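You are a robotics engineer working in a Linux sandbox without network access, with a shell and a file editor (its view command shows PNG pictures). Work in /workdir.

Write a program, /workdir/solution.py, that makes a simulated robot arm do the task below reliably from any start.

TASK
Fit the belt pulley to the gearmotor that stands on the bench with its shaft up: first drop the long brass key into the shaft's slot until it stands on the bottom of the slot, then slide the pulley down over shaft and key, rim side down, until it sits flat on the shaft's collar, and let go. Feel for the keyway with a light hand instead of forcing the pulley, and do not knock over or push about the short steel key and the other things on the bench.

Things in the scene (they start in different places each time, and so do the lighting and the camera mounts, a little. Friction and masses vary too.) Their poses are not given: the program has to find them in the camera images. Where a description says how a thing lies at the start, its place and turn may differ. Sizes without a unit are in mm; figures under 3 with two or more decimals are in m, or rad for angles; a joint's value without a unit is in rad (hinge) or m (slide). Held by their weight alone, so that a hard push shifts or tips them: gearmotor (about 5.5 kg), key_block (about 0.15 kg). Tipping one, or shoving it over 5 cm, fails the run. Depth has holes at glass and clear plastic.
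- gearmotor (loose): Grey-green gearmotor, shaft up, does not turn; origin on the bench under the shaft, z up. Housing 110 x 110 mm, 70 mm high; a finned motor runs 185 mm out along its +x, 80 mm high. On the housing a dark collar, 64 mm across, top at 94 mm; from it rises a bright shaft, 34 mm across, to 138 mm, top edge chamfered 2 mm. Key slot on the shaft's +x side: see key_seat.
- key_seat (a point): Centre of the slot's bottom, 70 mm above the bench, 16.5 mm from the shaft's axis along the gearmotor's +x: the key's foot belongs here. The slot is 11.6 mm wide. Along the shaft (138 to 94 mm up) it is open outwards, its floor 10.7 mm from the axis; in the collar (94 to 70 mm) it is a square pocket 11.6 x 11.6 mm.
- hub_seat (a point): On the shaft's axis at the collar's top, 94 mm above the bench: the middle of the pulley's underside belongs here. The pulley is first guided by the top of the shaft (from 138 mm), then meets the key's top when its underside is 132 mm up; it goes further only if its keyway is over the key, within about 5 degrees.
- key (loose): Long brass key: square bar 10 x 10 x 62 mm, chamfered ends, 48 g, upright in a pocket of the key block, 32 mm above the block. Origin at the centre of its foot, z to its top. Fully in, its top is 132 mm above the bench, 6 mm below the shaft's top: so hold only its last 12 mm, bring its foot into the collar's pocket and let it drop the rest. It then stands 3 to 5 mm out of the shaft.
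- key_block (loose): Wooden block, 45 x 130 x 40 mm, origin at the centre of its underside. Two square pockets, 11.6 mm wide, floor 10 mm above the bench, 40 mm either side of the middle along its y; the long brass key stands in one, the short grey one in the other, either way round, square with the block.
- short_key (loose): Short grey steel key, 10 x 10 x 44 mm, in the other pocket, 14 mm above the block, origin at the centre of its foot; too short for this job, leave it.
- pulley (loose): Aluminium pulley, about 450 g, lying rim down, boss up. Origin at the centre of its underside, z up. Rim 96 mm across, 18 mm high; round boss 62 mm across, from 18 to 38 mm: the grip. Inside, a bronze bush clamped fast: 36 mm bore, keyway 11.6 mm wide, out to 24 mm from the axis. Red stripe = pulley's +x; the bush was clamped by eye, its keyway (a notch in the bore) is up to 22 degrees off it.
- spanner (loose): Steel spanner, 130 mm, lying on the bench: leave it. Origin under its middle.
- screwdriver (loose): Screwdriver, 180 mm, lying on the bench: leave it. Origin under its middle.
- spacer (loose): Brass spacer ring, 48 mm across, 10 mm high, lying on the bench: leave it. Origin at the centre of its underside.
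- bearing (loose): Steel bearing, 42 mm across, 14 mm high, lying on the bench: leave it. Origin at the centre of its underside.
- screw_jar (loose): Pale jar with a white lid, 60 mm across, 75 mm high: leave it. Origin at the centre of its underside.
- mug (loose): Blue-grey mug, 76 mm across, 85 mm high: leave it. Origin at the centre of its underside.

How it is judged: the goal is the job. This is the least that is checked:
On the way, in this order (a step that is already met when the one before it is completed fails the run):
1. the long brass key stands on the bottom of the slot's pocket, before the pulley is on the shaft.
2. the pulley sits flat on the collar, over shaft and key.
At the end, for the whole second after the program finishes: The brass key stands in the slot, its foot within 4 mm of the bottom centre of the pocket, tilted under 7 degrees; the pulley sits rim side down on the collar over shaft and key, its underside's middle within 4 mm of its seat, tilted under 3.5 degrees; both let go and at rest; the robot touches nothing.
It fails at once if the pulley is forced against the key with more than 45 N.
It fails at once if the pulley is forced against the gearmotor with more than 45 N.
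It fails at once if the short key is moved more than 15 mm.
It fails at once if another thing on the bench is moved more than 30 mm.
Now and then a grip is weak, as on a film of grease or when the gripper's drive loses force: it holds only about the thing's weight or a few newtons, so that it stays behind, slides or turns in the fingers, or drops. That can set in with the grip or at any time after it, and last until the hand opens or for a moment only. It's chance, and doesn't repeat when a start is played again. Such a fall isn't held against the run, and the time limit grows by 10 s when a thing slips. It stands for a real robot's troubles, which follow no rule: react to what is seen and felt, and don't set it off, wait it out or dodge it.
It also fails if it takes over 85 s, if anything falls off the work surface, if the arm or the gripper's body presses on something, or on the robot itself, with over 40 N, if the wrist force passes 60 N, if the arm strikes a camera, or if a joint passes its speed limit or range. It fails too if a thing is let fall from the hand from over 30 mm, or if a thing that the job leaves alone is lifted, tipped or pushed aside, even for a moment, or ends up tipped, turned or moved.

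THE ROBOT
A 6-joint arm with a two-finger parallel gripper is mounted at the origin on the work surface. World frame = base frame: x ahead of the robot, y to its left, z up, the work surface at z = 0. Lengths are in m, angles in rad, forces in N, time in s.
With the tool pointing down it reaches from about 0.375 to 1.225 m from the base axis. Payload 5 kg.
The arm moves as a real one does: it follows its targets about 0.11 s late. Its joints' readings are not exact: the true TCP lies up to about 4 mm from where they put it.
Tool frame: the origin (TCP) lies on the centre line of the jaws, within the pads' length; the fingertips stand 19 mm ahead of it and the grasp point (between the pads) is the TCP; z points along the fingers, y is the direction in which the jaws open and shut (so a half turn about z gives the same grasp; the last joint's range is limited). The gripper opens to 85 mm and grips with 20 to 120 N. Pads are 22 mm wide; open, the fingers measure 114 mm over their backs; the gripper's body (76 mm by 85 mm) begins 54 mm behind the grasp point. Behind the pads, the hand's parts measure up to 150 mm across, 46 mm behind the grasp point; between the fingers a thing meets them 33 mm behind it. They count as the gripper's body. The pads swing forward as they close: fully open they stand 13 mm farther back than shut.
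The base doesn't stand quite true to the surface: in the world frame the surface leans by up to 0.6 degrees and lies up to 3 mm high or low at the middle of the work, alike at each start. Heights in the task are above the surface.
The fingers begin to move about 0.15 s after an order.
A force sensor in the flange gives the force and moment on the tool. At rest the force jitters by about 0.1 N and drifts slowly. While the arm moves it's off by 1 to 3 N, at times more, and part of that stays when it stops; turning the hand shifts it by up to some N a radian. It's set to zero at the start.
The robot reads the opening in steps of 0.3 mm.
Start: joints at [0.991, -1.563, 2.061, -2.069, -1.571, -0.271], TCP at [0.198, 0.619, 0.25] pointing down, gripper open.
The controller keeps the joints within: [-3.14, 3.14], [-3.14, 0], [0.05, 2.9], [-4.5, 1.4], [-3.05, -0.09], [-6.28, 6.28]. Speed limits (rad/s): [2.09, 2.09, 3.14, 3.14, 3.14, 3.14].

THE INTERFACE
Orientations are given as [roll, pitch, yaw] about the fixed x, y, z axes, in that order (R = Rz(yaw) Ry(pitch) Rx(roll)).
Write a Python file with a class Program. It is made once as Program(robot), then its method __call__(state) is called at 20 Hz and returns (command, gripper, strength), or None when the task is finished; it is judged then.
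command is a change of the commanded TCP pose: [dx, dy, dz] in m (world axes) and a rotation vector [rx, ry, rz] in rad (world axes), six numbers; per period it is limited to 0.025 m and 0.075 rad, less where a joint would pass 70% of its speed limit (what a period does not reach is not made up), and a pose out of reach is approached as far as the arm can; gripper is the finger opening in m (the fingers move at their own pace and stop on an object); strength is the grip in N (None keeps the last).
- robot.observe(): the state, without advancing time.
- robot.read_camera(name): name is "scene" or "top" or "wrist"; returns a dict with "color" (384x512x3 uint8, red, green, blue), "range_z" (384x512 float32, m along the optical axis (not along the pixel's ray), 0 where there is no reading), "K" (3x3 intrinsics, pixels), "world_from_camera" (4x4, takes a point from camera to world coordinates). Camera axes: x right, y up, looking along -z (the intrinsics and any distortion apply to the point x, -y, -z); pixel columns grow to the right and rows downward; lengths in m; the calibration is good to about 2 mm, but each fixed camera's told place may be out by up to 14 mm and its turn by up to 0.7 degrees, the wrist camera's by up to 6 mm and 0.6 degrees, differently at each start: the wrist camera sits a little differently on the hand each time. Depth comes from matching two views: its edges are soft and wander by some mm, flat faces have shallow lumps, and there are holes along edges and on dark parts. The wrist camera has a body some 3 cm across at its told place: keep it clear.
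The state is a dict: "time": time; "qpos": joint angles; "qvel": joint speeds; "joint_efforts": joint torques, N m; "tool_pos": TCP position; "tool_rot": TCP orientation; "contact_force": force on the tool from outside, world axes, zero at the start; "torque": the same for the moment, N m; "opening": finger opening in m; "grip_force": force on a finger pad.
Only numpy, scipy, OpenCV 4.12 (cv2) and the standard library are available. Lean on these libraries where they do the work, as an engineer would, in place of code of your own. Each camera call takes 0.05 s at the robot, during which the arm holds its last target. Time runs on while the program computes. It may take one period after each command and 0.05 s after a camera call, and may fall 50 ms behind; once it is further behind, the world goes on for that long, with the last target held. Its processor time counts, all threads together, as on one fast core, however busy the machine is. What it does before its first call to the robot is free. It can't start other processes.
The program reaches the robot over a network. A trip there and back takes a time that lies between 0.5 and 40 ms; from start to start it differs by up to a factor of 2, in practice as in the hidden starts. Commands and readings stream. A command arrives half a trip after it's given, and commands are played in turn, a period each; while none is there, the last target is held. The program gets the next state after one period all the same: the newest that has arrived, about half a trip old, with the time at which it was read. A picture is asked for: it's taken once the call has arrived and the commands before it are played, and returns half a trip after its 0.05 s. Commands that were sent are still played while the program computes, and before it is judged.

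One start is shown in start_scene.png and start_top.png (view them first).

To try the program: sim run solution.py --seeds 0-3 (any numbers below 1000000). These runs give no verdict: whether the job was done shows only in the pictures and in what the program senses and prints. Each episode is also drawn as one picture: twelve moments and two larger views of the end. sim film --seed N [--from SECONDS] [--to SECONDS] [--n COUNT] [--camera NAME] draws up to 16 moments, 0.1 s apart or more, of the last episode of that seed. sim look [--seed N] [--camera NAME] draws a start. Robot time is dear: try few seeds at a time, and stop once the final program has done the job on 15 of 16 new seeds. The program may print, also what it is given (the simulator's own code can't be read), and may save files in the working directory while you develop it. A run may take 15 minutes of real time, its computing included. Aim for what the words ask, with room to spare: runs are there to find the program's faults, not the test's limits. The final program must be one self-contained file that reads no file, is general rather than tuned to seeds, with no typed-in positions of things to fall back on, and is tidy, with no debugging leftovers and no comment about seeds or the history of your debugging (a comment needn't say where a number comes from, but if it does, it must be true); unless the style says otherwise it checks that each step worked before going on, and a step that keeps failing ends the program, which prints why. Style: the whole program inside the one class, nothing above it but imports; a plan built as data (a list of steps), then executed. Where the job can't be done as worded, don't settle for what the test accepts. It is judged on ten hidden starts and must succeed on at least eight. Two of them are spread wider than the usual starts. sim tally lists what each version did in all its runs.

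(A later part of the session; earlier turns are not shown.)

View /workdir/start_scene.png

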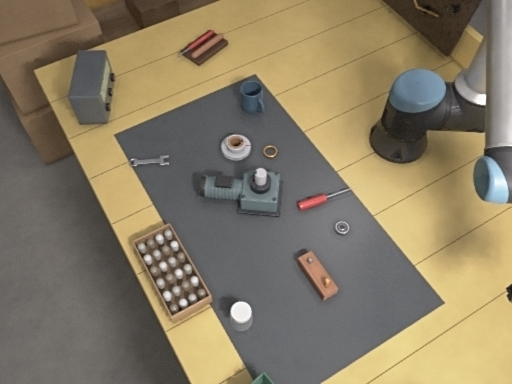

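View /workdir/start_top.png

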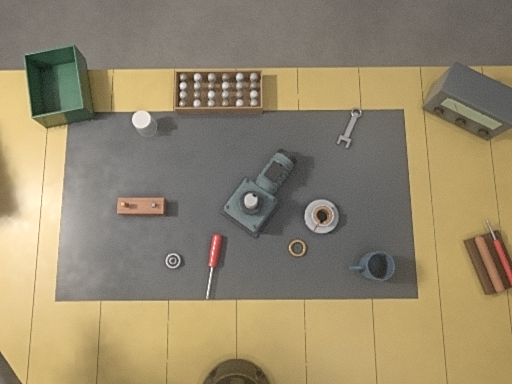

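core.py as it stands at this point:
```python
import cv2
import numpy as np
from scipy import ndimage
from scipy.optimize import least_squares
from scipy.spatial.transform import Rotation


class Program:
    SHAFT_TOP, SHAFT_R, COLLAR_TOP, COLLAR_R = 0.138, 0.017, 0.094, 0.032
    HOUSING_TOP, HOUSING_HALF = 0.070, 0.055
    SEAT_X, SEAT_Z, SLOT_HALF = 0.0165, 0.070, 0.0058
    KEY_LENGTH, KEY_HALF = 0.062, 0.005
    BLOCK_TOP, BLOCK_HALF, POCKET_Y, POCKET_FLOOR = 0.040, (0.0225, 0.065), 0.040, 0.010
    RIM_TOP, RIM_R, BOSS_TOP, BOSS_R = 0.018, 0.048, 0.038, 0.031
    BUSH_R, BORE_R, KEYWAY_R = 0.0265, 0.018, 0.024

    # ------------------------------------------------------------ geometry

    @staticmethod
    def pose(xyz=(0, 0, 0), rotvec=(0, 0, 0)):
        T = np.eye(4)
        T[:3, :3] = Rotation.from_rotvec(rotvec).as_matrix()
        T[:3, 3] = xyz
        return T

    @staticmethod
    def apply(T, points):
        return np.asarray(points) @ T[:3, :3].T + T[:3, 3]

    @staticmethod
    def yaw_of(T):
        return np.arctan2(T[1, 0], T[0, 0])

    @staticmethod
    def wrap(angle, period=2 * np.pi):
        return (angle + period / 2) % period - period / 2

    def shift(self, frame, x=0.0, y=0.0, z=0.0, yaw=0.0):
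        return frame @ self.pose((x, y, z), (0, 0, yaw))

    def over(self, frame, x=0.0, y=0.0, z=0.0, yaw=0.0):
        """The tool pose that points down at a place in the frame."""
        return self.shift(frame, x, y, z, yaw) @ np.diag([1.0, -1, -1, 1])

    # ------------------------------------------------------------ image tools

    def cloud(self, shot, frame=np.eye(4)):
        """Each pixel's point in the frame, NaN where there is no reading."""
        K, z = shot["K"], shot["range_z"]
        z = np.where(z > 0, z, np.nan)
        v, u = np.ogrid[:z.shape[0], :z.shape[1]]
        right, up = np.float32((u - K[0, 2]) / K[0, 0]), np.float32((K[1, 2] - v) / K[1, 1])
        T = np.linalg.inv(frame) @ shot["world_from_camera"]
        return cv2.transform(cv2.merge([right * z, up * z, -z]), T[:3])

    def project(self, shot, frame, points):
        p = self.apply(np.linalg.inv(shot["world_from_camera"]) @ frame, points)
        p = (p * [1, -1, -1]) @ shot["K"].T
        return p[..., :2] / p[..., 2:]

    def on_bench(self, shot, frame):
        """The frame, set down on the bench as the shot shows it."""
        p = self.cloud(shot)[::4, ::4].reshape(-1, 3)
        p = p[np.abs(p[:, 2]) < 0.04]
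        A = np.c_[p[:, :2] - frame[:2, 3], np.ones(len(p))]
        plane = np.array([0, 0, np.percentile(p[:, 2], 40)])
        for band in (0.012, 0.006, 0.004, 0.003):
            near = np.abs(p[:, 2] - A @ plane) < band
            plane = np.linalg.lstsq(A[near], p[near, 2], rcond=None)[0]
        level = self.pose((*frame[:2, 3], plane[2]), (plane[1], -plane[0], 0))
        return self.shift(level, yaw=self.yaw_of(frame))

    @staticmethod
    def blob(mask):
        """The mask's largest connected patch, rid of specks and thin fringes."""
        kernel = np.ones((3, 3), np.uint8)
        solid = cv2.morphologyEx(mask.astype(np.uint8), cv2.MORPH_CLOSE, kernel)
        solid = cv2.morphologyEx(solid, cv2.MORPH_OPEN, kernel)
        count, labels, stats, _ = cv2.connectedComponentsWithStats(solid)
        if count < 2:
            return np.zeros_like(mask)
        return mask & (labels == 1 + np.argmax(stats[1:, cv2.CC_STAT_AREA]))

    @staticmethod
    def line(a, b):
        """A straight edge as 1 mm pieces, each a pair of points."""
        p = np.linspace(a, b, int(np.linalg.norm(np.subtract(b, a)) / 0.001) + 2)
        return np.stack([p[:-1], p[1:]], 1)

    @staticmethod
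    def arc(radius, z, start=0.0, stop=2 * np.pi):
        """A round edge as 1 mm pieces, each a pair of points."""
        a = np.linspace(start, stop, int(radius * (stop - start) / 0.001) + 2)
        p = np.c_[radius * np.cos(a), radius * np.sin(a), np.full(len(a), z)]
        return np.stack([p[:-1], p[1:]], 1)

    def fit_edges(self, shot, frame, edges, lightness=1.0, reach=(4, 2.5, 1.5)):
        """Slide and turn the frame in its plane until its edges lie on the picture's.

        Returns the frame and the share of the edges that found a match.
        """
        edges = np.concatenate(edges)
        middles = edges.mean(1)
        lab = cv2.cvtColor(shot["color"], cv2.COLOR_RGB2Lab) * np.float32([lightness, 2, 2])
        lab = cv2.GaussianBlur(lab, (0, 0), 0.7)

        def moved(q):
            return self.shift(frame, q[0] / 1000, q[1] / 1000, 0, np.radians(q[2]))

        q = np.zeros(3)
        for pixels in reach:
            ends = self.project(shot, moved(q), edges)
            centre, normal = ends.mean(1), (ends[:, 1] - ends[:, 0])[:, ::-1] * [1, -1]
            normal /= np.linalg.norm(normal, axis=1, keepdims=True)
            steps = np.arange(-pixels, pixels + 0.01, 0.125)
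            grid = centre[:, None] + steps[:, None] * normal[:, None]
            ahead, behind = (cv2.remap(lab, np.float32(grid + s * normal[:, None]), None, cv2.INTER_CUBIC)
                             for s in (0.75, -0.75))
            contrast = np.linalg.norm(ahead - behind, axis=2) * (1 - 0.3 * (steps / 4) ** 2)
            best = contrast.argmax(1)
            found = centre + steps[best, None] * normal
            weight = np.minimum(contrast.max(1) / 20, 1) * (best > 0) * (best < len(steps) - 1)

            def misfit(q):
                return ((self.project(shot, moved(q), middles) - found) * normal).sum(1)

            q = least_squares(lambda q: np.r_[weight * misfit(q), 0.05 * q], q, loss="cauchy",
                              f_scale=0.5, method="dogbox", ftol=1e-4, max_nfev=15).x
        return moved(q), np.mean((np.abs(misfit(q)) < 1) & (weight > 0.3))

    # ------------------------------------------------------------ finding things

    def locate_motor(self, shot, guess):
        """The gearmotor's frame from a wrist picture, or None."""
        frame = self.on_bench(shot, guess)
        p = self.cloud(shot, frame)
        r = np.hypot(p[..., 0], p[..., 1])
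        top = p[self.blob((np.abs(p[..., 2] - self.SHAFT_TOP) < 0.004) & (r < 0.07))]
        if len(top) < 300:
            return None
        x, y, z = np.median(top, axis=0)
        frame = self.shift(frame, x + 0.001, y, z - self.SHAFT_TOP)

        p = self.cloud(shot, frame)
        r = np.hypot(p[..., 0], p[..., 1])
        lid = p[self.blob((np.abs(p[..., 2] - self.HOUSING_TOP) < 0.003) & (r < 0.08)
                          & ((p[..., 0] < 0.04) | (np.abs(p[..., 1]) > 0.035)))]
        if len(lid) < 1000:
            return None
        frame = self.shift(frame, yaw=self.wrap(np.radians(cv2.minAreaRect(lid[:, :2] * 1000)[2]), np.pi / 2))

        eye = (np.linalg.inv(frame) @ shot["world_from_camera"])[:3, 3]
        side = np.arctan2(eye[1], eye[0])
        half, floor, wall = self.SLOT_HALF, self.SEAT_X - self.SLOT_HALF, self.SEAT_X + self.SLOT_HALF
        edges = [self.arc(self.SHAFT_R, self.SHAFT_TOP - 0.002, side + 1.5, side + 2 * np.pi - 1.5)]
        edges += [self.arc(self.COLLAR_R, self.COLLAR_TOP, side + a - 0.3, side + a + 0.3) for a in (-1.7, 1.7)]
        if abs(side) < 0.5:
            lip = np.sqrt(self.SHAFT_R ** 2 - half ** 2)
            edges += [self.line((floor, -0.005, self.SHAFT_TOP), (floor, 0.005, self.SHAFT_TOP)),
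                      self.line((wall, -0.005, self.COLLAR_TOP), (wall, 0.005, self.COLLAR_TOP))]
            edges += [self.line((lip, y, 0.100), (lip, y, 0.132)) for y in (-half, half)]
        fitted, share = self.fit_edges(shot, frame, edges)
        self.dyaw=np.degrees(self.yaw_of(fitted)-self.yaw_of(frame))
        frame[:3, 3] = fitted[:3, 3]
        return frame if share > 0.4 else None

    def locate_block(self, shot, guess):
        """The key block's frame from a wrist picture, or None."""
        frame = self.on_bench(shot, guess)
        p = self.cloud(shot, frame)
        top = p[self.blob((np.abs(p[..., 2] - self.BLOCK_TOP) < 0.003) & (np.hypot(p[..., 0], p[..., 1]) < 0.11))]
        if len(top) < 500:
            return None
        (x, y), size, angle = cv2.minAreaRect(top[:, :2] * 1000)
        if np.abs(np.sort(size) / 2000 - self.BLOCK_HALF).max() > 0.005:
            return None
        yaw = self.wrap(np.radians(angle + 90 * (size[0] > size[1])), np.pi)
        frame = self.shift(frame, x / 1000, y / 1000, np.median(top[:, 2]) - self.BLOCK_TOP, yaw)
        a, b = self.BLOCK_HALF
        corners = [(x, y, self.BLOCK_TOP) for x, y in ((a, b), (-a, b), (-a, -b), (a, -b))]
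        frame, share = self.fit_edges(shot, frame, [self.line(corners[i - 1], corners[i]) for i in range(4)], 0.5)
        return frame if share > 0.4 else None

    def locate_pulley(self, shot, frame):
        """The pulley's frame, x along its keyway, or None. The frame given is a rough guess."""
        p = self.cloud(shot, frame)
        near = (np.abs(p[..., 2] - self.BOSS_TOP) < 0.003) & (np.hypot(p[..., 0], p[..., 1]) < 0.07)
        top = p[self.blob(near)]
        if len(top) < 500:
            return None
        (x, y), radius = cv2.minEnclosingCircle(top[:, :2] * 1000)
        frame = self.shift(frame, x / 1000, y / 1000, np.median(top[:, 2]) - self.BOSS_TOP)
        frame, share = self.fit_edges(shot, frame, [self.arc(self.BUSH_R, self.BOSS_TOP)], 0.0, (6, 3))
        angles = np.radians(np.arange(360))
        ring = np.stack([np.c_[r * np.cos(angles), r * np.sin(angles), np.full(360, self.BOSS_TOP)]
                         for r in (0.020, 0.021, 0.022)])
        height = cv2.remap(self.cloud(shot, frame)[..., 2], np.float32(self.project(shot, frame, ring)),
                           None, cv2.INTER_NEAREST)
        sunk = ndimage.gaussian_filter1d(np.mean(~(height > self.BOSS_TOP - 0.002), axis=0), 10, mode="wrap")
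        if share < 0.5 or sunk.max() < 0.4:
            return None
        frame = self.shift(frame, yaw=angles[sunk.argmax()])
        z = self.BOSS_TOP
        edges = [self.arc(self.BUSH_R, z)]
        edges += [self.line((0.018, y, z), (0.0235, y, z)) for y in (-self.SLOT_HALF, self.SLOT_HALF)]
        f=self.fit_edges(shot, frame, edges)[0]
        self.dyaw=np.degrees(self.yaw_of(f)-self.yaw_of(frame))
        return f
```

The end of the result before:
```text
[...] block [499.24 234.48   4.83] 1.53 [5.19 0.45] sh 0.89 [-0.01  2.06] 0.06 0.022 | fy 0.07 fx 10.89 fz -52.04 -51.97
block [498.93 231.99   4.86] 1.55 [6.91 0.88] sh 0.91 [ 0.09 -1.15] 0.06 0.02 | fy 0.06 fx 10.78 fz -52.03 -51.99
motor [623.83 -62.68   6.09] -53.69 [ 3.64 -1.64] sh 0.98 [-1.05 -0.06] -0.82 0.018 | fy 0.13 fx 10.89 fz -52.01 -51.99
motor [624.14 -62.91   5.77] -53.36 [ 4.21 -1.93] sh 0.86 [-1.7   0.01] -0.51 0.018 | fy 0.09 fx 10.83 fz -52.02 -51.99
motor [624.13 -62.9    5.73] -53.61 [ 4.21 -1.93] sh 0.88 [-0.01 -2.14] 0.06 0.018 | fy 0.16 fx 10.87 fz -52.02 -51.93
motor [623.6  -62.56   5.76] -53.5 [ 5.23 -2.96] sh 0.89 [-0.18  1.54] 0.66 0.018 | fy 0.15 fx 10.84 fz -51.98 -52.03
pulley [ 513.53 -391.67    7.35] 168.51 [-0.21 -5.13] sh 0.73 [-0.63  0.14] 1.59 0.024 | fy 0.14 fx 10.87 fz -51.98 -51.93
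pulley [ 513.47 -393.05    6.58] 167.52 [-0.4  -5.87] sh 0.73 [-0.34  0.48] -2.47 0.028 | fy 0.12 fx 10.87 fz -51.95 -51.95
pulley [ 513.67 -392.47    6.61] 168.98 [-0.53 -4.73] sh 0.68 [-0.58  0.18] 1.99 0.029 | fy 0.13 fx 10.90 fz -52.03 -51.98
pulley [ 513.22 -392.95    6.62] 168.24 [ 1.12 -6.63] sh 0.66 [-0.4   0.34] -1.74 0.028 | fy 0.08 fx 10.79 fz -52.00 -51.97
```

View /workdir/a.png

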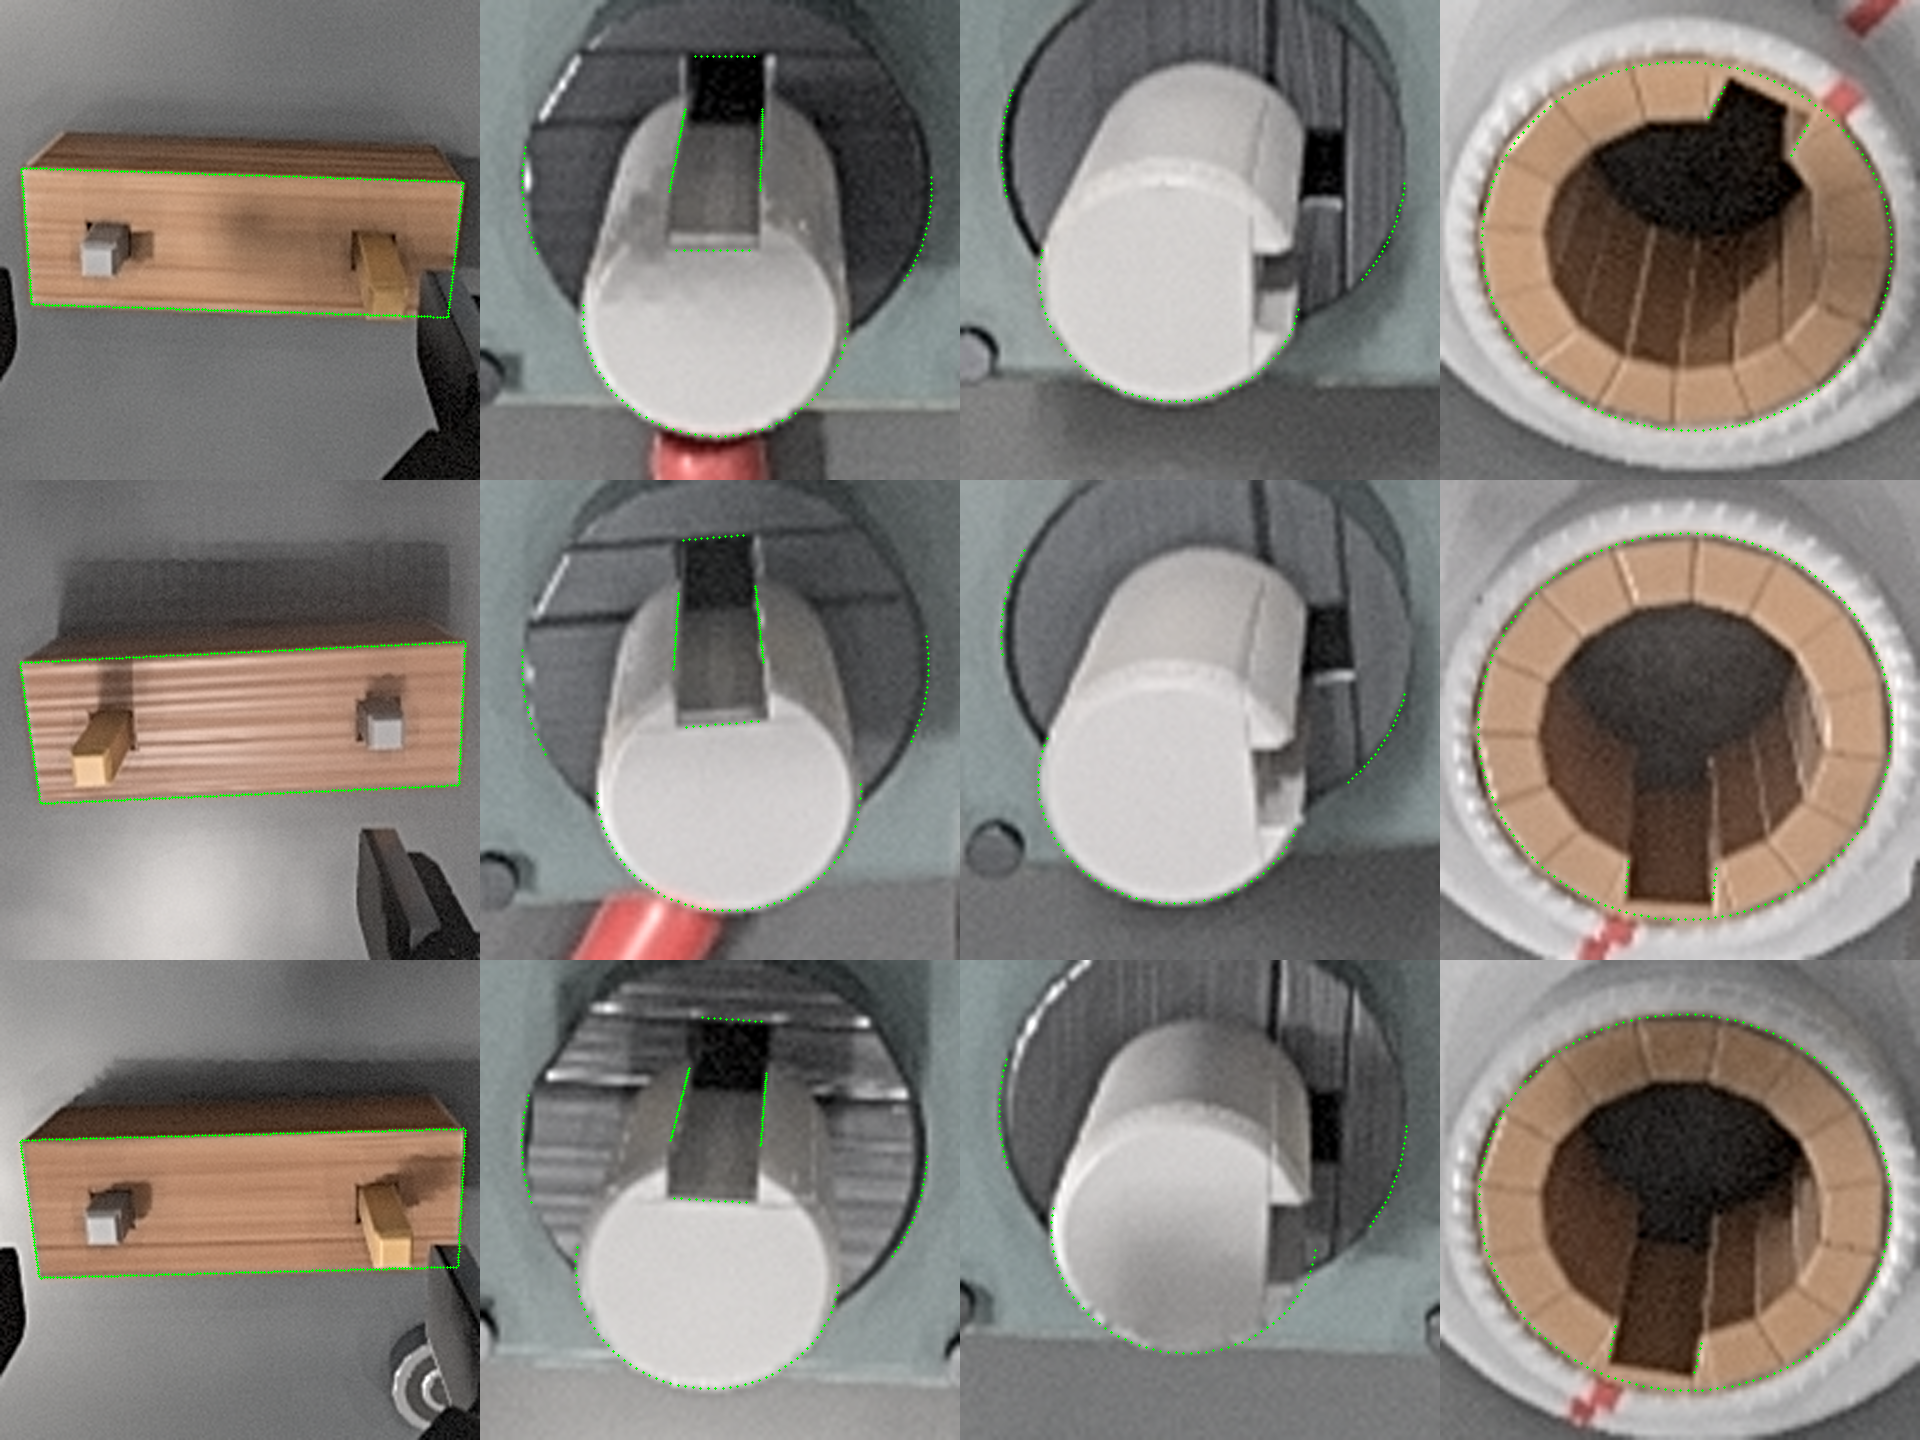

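```bash
cd /workdir; sed -i 's/= 0.0265, 0.018/= 0.027, 0.018/' core.py; cat > motion.py <<'E'

    # ------------------------------------------------------------ moving

    def tool(self):
        """The tool's pose as the joints read it."""
        return self.pose(self.state["tool_pos"], Rotation.from_euler("xyz", self.state["tool_rot"]).as_rotvec())

    @staticmethod
    def gap(a, b):
        """The shift and the rotation vector, in world axes, from pose a to pose b."""
        return np.r_[b[:3, 3] - a[:3, 3], Rotation.from_matrix(b[:3, :3] @ a[:3, :3].T).as_rotvec()]

    def advance(self, start, step):
        T = self.pose(start[:3, 3] + step[:3], step[3:])
        T[:3, :3] = T[:3, :3] @ start[:3, :3]
        return T

    def command(self, goal):
        step, self.target = self.gap(self.target, goal), goal
        return step, self.opening, self.strength

    def wait(self, seconds):
        for _ in range(round(seconds / self.DT)):
            yield self.command(self.target)

    def glide(self, goal, speed=0.45):
        """Send the tool along a straight line, starting and stopping softly."""
        start = self.target
        step = self.gap(start, goal)
        length = np.linalg.norm(step[:3])
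        swing = self.wrap(np.arctan2(goal[1, 3], goal[0, 3]) - np.arctan2(start[1, 3], start[0, 3]))
        cruise = max(length / speed, np.linalg.norm(step[3:]) / 1.4, abs(swing) / 1.1, abs(swing - step[5]) / 1.8)
        count = int(max(cruise * np.pi / 2, np.pi * np.sqrt(length / 2 / self.ACCELERATION)) / self.DT) + 1
        for i in range(1, count + 1):
            yield self.command(self.advance(start, step * (1 - np.cos(np.pi * i / count)) / 2))

    def move(self, goal, speed=0.45):
        yield from self.glide(goal, speed)
        yield from self.wait(0.15)
        for _ in range(10):
            if np.abs(self.state["qvel"]).max() < 0.004:
                break
            yield self.command(self.target)

    def look(self):
        """A wrist picture with the camera's pose corrected. The arm must be at rest."""
        shot = self.robot.read_camera("wrist")
        tool = self.tool()
        return dict(shot, world_from_camera=tool @ self.mount_fix @ np.linalg.inv(tool) @ shot["world_from_camera"])

    def finger_offset(self, shot):
        """How far the open fingers truly are from where the picture puts them, in tool axes."""
        p = self.cloud(shot, self.tool())
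        p = p[p[..., 2] < 0]
        offset = np.zeros(3)
        for band in (0.008, 0.004, 0.003):
            x, y, z = (p + offset).T
            out = np.abs(y) - self.OPEN / 2
            pad = (z > -0.025) & (z < -0.005)
            face = pad & (np.abs(x) < 0.005) & (np.abs(out) < band)
            offset[1] -= (np.median(y[face & (y > 0)]) + np.median(y[face & (y < 0)])) / 2
            out = np.abs(p[:, 1] + offset[1]) - self.OPEN / 2
            offset[0] += self.PAD_HALF - np.median(x[pad & (np.abs(out - 0.0035) < 0.0015)])
            along = out - self.LINK_OUT
            link = (np.abs(x) < 0.005) & (np.abs(along) < 0.004) & (np.abs(z - self.LINK_Z) < 0.01)
            offset[2] += self.LINK_Z - np.median((z + self.LINK_SLOPE * along)[link])
        return offset
E
cat core.py motion.py > p2.py; cat >> p2.py <<'E'
    DT=.05;ACCELERATION=1.2;OPEN=.085;PAD_HALF=.0108;LINK_OUT=.0185;LINK_Z=-.0485;LINK_SLOPE=.37
    def __init__(s,robot):
        s.robot=robot;s.g=s.run();s.log=[];s.tr=[];s.mount_fix=np.eye(4);s.opening=.085;s.strength=60;s.tag=''
    def __call__(s,st):
        s.state=st;r=next(s.g,None);s.tr.append((s.tag,st,s.target))
        if r is None:
            import pickle;pickle.dump((s.log,s.tr),open('d/x_%d.pkl'%s.id,'wb'))
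        return r
    def snap(s,n):
        c=s.look();s.log.append((n,c,s.tool()));return c
    def feel(s,goal,v,lim,tag):
        s.tag=tag;f0=s.state['contact_force'];a=s.target;st=s.gap(a,goal);n=int(np.linalg.norm(st[:3])/v*20)+1;hit=False
        for i in range(1,n+5):
            yield s.command(s.advance(a,st*min(i/n,1)))
            if np.linalg.norm(s.state['contact_force']-f0)>lim: hit=True;break
        yield from s.wait(.4);print(tag,hit,s.state['time'],(np.linalg.inv(s.M)@s.tool())[:3,3]*1e3,s.state['contact_force']-f0);s.tag=''
    def run(s):
        np.set_printoptions(precision=2,suppress=True)
        s.target=s.tool();o=Base().survey(s.robot.read_camera('top'))[0];s.id=o['motor'][0]*1e3
        G={n:s.pose((*o[n][:2],0),(0,0,o[n][2])) for n in o};M=G['motor']
        ns=[]
        for y in (1.2,0):
            yield from s.move(s.over(M,z=.19,yaw=y));ns.append((s.tool()[:3,:3],s.on_bench(s.snap('cal'),M)[:3,2]))
        def res(q):
            a,b=[R@Rotation.from_rotvec([*q,0]).apply(R.T@n) for R,n in ns];return (a-b)[:2]
        s.mount_fix=s.pose(rotvec=[*least_squares(res,[0,0],method='lm').x,0]);s.mount_fix[:3,3]=s.finger_offset(s.look());print(s.mount_fix[:3,2:].T*1e3)
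        M=s.locate_motor(s.look(),M)
        yield from s.move(s.over(M,x=0,y=.012,z=.16));s.M=M=s.locate_motor(s.snap('motor'),M)
        yield from s.move(s.over(M,z=.163));s.opening=0;yield from s.wait(.9)
        yield from s.feel(s.over(M,z=.150),.003,5,'touch')
        yield from s.move(s.over(M,z=.18));s.opening=.085
        B=G['block'];B=s.shift(B,yaw=s.wrap(s.yaw_of(B),np.pi)-s.yaw_of(B))
        yield from s.move(s.over(B,z=.17));c=s.snap('block');B=s.locate_block(c,B)
        p=s.cloud(c,B);k=p[(abs(p[...,2]-.072)<.004)&(abs(p[...,0])<.01)&(abs(p[...,1])<.06)];print(np.median(k,0)*1e3);ky=.04*np.sign(np.median(k[:,1]))
        yield from s.move(s.over(B,x=-.02,y=ky/2,z=.1));B=s.locate_block(s.snap('block'),B);s.opening=.03
        yield from s.move(s.over(B,y=ky,z=.1));yield from s.move(s.over(B,y=ky,z=.072+.019-.010));s.snap('pre');s.tag='grip';s.opening=0;yield from s.wait(.7);s.snap('grip')
        yield from s.move(s.over(B,y=ky,z=.125),.08);s.tag='';s.snap('held')
        yield from s.glide(s.over(B,y=ky,z=.225));yield from s.move(s.over(M,x=.0165,z=.22));s.snap('held')
        yield from s.feel(s.over(M,x=.0165,z=.17),.02,6,'k1');s.snap('held')
        yield from s.feel(s.over(M,x=.0165,z=.159),.008,6,'k2');s.snap('held')
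        s.opening=.085;yield from s.wait(.6);yield from s.move(s.over(M,y=.012,z=.17));s.snap('keyin')
        P=G['pulley'];yield from s.move(s.over(P,z=.17));c=s.snap('pulley');P=s.locate_pulley(c,s.on_bench(c,P))
        flip=np.pi*(abs(s.yaw_of(P))>1.57)
        yield from s.move(s.over(P,z=.07,yaw=flip));c=s.snap('pulley');P=s.locate_pulley(c,s.on_bench(c,P))
        yield from s.move(s.over(P,z=.037,yaw=flip));s.snap('pre');s.opening=0;s.strength=100;s.tag='pg';yield from s.wait(.7);s.snap('pg')
        yield from s.move(s.over(P,z=.2,yaw=flip));s.tag=''
        yield from s.move(s.over(M,z=.19,yaw=flip));H=s.locate_pulley(s.snap('ph'),s.over(s.tool(),z=.037));H=np.linalg.inv(H)@s.tool();print(H[:3,3]*1e3,np.degrees(s.yaw_of(H)))
        yield from s.move(s.shift(M,z=.142)@H)
        yield from s.feel(s.shift(M,z=.09)@H,.008,7,'p1');s.snap('ph')
        s.opening=.085;yield from s.wait(.6);yield from s.move(s.over(M,z=.19,yaw=flip));s.snap('end')
E
cat base.py >> p2.py; sim run p2.py --seeds 0-2
```

```text
seed 0: ran (43.53 s, 0.38 s of it while the program computed)
  peaks (forces smoothed over 0.04 s; joint_speed as a share of its limit): {'wrist_N': 24.49, 'joint_speed': 0.55}
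  printed:
    [[  2.34  10.15 999.95]
     [  2.7   -3.71   3.48]]
    touch True 10.0583 [  0.05   0.06 157.27] [-6.77  1.74 11.94]
    [  0.27 -39.57  71.31]
    k1 False 21.7 [ 16.46  -0.01 169.96] [-0.22 -0.15  0.13]
    k2 False 23.7667 [ 16.46  -0.02 158.96] [ 0.18 -0.06 -0.16]
    [ 0.57 -0.01 38.27] -179.8010212953047
    p1 True 40.6833 [  1.14   0.37 131.98] [-3.79  1.46 19.66]
seed 1: ran (43.77 s, 0.37 s of it while the program computed)
  peaks (forces smoothed over 0.04 s; joint_speed as a share of its limit): {'wrist_N': 27.53, 'joint_speed': 0.58}
  printed:
    [[  2.11   3.22 999.99]
     [  2.14   2.28   2.22]]
    touch True 9.2667 [  0.04  -0.08 157.55] [-6.66 -0.95 12.76]
    [ 0.97 39.13 71.47]
    k1 False 21.475 [ 16.48   0.04 169.96] [0.2  0.02 0.67]
    k2 False 23.5417 [ 16.48   0.03 158.96] [-0.52  0.23  0.38]
    [ 0.22 -0.17 38.22] -179.68395673603507
    p1 True 40.8667 [  0.56  -0.62 132.15] [-3.45  0.05 18.09]
seed 2: ran (41.45 s, 0.38 s of it while the program computed)
  peaks (forces smoothed over 0.04 s; joint_speed as a share of its limit): {'wrist_N': 23.95, 'joint_speed': 0.46}
  printed:
    [[  0.07  -3.65 999.99]
     [  4.25  -2.4    0.13]]
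    touch True 9.7417 [  0.11   0.01 157.56] [-9.05  1.71 15.06]
    [  0.54 -39.97  71.29]
    k1 False 21.2583 [ 16.47   0.   169.97] [-0.61 -0.53  0.4 ]
    k2 False 23.3333 [ 16.47  -0.   158.97] [0.12 0.13 0.51]
    [-0.22 -0.02 38.05] -0.7457646313235168
    p1 True 38.5333 [  0.41  -0.   131.94] [-2.48  0.28 17.35]
seed 0 drawn, picture: /workdir/pics/film_30_0.png
seed 1 drawn, picture: /workdir/pics/film_30_1.png
seed 2 drawn, picture: /workdir/pics/film_30_2.png
3 run
```

```bash
cd /workdir; cat > v.py <<'E'
import glob,sys,pickle,time
from core import *
np.set_printoptions(precision=2,suppress=True,linewidth=200)
rows=[]
for f in sorted(glob.glob('d/x_*')):
    log,tr=pickle.load(open(f,'rb'))
    rows.append(np.hstack([cv2.resize(log[i][1]['color'][170:350,150:320,::-1],None,fx=2,fy=2,interpolation=cv2.INTER_CUBIC) for i in (7,8,10,11,16,17)]))
print([(i,l[0]) for i,l in enumerate(log)])
cv2.imwrite('a.png',np.vstack(rows))
for tag in ('touch','grip','pg','p1'):
    L=[x for x in tr if x[0]==tag]
    for t,s,T in (L[-16:] if tag!='pg' else L[::2]): print(t,round(s['time'],2),(s['tool_pos']-T[:3,3])*1e3,round(T[2,3]*1e3,2),s['contact_force']-L[0][1]['contact_force'],s['torque']-L[0][1]['torque'],round(s['opening']*1e3,1),round(s['grip_force'],1))
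E
python3 v.py
```

View /workdir/a.png

```text
[(0, 'cal'), (1, 'cal'), (2, 'motor'), (3, 'block'), (4, 'block'), (5, 'pre'), (6, 'grip'), (7, 'held'), (8, 'held'), (9, 'held'), (10, 'held'), (11, 'keyin'), (12, 'pulley'), (13, 'pulley'), (14, 'pre'), (15, 'pg'), (16, 'ph'), (17, 'ph'), (18, 'end')]
touch 9.26 [0.   0.01 0.52] 160.13 [-0.54 -0.68  0.69] [-0.02  0.01 -0.  ] 0.0 0.0
touch 9.31 [-0.    0.    0.51] 159.98 [-0.28 -1.    0.61] [-0.02  0.01 -0.  ] 0.0 0.0
touch 9.36 [0.   0.   0.52] 159.83 [-0.31 -0.25  0.46] [-0.02 -0.   -0.  ] 0.0 0.0
touch 9.41 [0.01 0.01 0.53] 159.68 [-0.44 -0.41  0.79] [-0.01  0.   -0.01] 0.0 0.0
touch 9.46 [-0.    0.01  0.52] 159.53 [-0.26 -0.57  0.6 ] [-0.02  0.01 -0.01] 0.0 0.0
touch 9.51 [-0.    0.    0.52] 159.38 [-0.17 -0.43  0.22] [-0.02  0.01 -0.01] 0.0 0.0
touch 9.56 [-0.    0.    0.51] 159.23 [ 0.06 -0.32  0.57] [-0.02  0.   -0.01] 0.0 0.0
touch 9.61 [-0.    0.    0.51] 159.08 [ 0.07 -0.81  0.67] [-0.02  0.   -0.  ] 0.0 0.0
touch 9.66 [ 0.04 -0.    0.45] 159.08 [-3.55  0.17  6.55] [ 0.32  0.97 -0.01] 0.0 3.0
touch 9.71 [ 0.06 -0.01  0.41] 159.08 [-5.7   1.29  9.72] [ 0.51  1.6  -0.01] 0.0 4.7
touch 9.76 [ 0.08 -0.01  0.4 ] 159.08 [-7.07  1.21 11.64] [ 0.6   1.95 -0.02] 0.0 5.5
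touch 9.81 [ 0.08 -0.01  0.4 ] 159.08 [-7.42  1.26 11.96] [ 0.61  2.04 -0.02] 0.0 5.7
touch 9.86 [ 0.08 -0.01  0.4 ] 159.08 [-7.82  1.48 11.67] [ 0.6   2.05 -0.01] 0.0 5.7
touch 9.91 [0.08 0.   0.39] 159.08 [-7.48  1.21 11.82] [ 0.6   2.05 -0.02] 0.0 5.7
touch 9.96 [ 0.08 -0.01  0.4 ] 159.08 [-7.12  1.27 11.98] [ 0.59  2.05 -0.01] 0.0 5.7
touch 10.01 [0.08 0.   0.4 ] 159.08 [-7.24  1.33 11.97] [ 0.6   2.04 -0.02] 0.0 5.7
grip 15.57 [ -0.19  -0.02 -11.22] 100.35 [ 0.73 -0.26 -1.34] [-0.01 -0.01 -0.01] 7.3 58.6
grip 15.62 [ -0.17  -0.02 -12.13] 104.17 [ 1.69 -0.09 -0.56] [ 0.   -0.01 -0.01] 7.3 58.6
grip 15.67 [ -0.16  -0.02 -12.67] 107.99 [ 1.24  0.15 -1.8 ] [-0.01 -0.01  0.  ] 7.3 58.6
grip 15.72 [ -0.15  -0.01 -12.83] 111.7 [ 0.85  0.37 -0.42] [-0.   -0.01 -0.01] 7.3 58.6
grip 15.77 [ -0.13  -0.01 -12.6 ] 115.17 [ 0.55 -0.04 -0.95] [-0.  0. -0.] 7.3 58.6
grip 15.82 [ -0.09  -0.   -11.98] 118.32 [ 0.26  0.05 -0.82] [-0.01  0.01 -0.01] 7.3 58.6
grip 15.87 [ -0.07  -0.   -11.  ] 121.03 [ 0.55  0.94 -1.31] [0.   0.01 0.  ] 7.3 58.6
grip 15.92 [-0.05  0.01 -9.69] 123.23 [ 0.76  0.47 -1.57] [ 0.  0. -0.] 7.3 58.6
grip 15.97 [-0.02  0.01 -8.09] 124.85 [ 0.39  0.67 -1.28] [-0.    0.   -0.01] 7.3 58.6
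grip 16.02 [ 0.    0.02 -6.23] 125.84 [-0.2  -0.12 -0.74] [-0.01  0.   -0.01] 7.3 58.6
grip 16.07 [ 0.03  0.02 -4.19] 126.17 [ 0.74 -0.37 -0.84] [-0.   -0.   -0.01] 7.3 58.6
grip 16.12 [ 0.05  0.02 -2.36] 126.17 [ 0.52  0.22 -0.6 ] [-0.    0.01 -0.01] 7.3 58.6
grip 16.17 [ 0.07  0.01 -1.12] 126.17 [ 0.15 -0.07 -0.69] [-0.    0.   -0.01] 7.3 58.6
grip 16.22 [ 0.07  0.02 -0.45] 126.17 [ 0.17 -0.01 -0.71] [-0.    0.01 -0.01] 7.3 58.6
grip 16.27 [ 0.03  0.02 -0.17] 126.17 [ 0.23 -0.39 -0.66] [-0.01  0.   -0.  ] 7.3 58.6
grip 16.32 [ 0.03  0.01 -0.06] 126.17 [-0.09  0.32 -0.98] [-0.    0.   -0.01] 7.3 58.6
pg 28.58 [-0.03  0.03 -0.  ] 40.08 [0. 0. 0.] [0. 0. 0.] 84.9 0.0
pg 28.75 [-0.    0.01 -0.  ] 40.08 [-0.45 -0.27 -0.11] [ 0.01 -0.   -0.  ] 84.9 0.0
pg 28.85 [0.   0.01 0.  ] 40.08 [ 0.18 -0.14  0.01] [-0.   -0.   -0.01] 81.6 0.0
pg 28.95 [-0.    0.01 -0.  ] 40.08 [ 0.03 -0.1   0.01] [ 0.01 -0.   -0.  ] 68.3 0.0
pg 29.05 [ 0.58 -0.74  0.92] 40.08 [-3.23  2.46 13.35] [0.59 0.72 0.  ] 58.5 104.1
pg 29.15 [ 0.57 -0.72  0.92] 40.08 [-1.5   1.72 15.51] [0.51 0.36 0.01] 58.5 104.1
pg 29.25 [ 0.57 -0.72  0.92] 40.08 [-2.08  2.21 15.66] [0.5  0.36 0.01] 58.5 104.1
pg 29.35 [ 0.56 -0.71 -0.47] 41.47 [-1.44  2.04 16.12] [0.5  0.37 0.01] 58.5 104.1
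pg 29.52 [  0.48  -0.54 -11.09] 52.28 [ 0.26 -0.45  0.15] [-0.41 -0.23  0.01] 58.5 106.5
pg 29.62 [ -0.34   0.59 -27.48] 72.46 [-1.38  1.22 -7.58] [0.02 0.01 0.  ] 58.5 107.6
pg 29.72 [ -0.42   0.74 -40.84] 99.27 [-0.62  0.04 -7.48] [-0.01  0.   -0.  ] 58.5 107.6
pg 29.82 [ -0.28   0.63 -48.78] 129.1 [-0.48  1.82 -5.68] [-0.01  0.02  0.  ] 58.5 107.6
pg 29.92 [ -0.1    0.42 -50.15] 157.9 [ 0.45  1.07 -6.35] [-0.01  0.01 -0.  ] 58.5 107.6
pg 30.02 [  0.05   0.23 -44.77] 181.8 [-0.45 -0.22 -5.34] [-0.02  0.01 -0.  ] 58.5 107.6
pg 30.12 [  0.14   0.06 -33.35] 197.57 [-0.99 -0.81 -1.86] [ 0.01  0.02 -0.  ] 58.5 107.6
pg 30.22 [  0.16  -0.06 -17.46] 203.07 [-0.53 -0.85 -3.01] [0.   0.03 0.01] 58.5 107.6
pg 30.32 [ 0.16 -0.12 -4.75] 203.07 [-0.28 -0.33 -2.86] [-0.01  0.01  0.  ] 58.5 107.6
pg 30.42 [ 0.04  0.01 -0.83] 203.07 [ 0.16 -0.34 -4.36] [-0.01  0.01 -0.01] 58.5 107.6
pg 30.52 [-0.11  0.16 -0.36] 203.07 [ 0.11 -0.51 -4.67] [-0.01  0.    0.  ] 58.5 107.6
p1 39.88 [-0.28  0.12  1.04] 136.07 [0.16 0.09 0.45] [ 0.02 -0.01 -0.  ] 58.5 107.6
p1 39.93 [-0.28  0.13  1.04] 135.67 [0.42 0.45 0.86] [ 0.02 -0.02 -0.  ] 58.5 107.6
p1 39.98 [-0.28  0.12  1.04] 135.27 [ 0.2   0.5  -0.06] [ 0.01 -0.02 -0.  ] 58.5 107.6
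p1 40.03 [-0.28  0.12  1.04] 134.87 [ 0.15  0.85 -0.27] [ 0.02 -0.02 -0.01] 58.5 107.6
p1 40.08 [-0.27  0.12  1.04] 134.47 [-0.11  0.08 -0.16] [ 0.01 -0.01 -0.  ] 58.5 107.6
p1 40.13 [-0.28  0.13  1.04] 134.07 [ 0.15  0.49 -0.29] [ 0.01 -0.01 -0.  ] 58.5 107.6
p1 40.18 [-0.27  0.13  1.05] 133.67 [ 0.6   0.5  -0.27] [ 0.02 -0.02  0.  ] 58.5 107.6
p1 40.23 [-0.24  0.09  1.09] 133.27 [-0.91  0.51  6.3 ] [0.16 0.2  0.01] 58.5 108.4
p1 40.28 [0.04 0.01 1.01] 133.27 [-2.16  1.5  11.91] [0.29 0.54 0.  ] 58.5 108.8
p1 40.33 [ 0.29 -0.09  0.95] 133.27 [-2.94  1.51 16.6 ] [ 0.37  0.96 -0.01] 58.5 109.5
p1 40.38 [ 0.48 -0.18  0.91] 133.27 [-3.56  1.87 18.86] [ 0.39  1.1  -0.01] 58.5 109.7
p1 40.43 [ 0.59 -0.21  0.91] 133.27 [-3.79  1.77 19.68] [ 0.39  1.15 -0.01] 58.5 109.8
p1 40.48 [ 0.63 -0.22  0.92] 133.27 [-3.98  1.65 19.87] [ 0.39  1.17 -0.01] 58.5 109.8
p1 40.53 [ 0.64 -0.23  0.91] 133.27 [-3.72  1.86 19.43] [ 0.38  1.17 -0.01] 58.5 109.8
p1 40.58 [ 0.64 -0.23  0.91] 133.27 [-3.95  1.78 19.39] [ 0.38  1.19 -0.01] 58.5 109.8
p1 40.63 [ 0.65 -0.24  0.91] 133.27 [-4.18  2.16 19.71] [ 0.38  1.19 -0.01] 58.5 109.8
```

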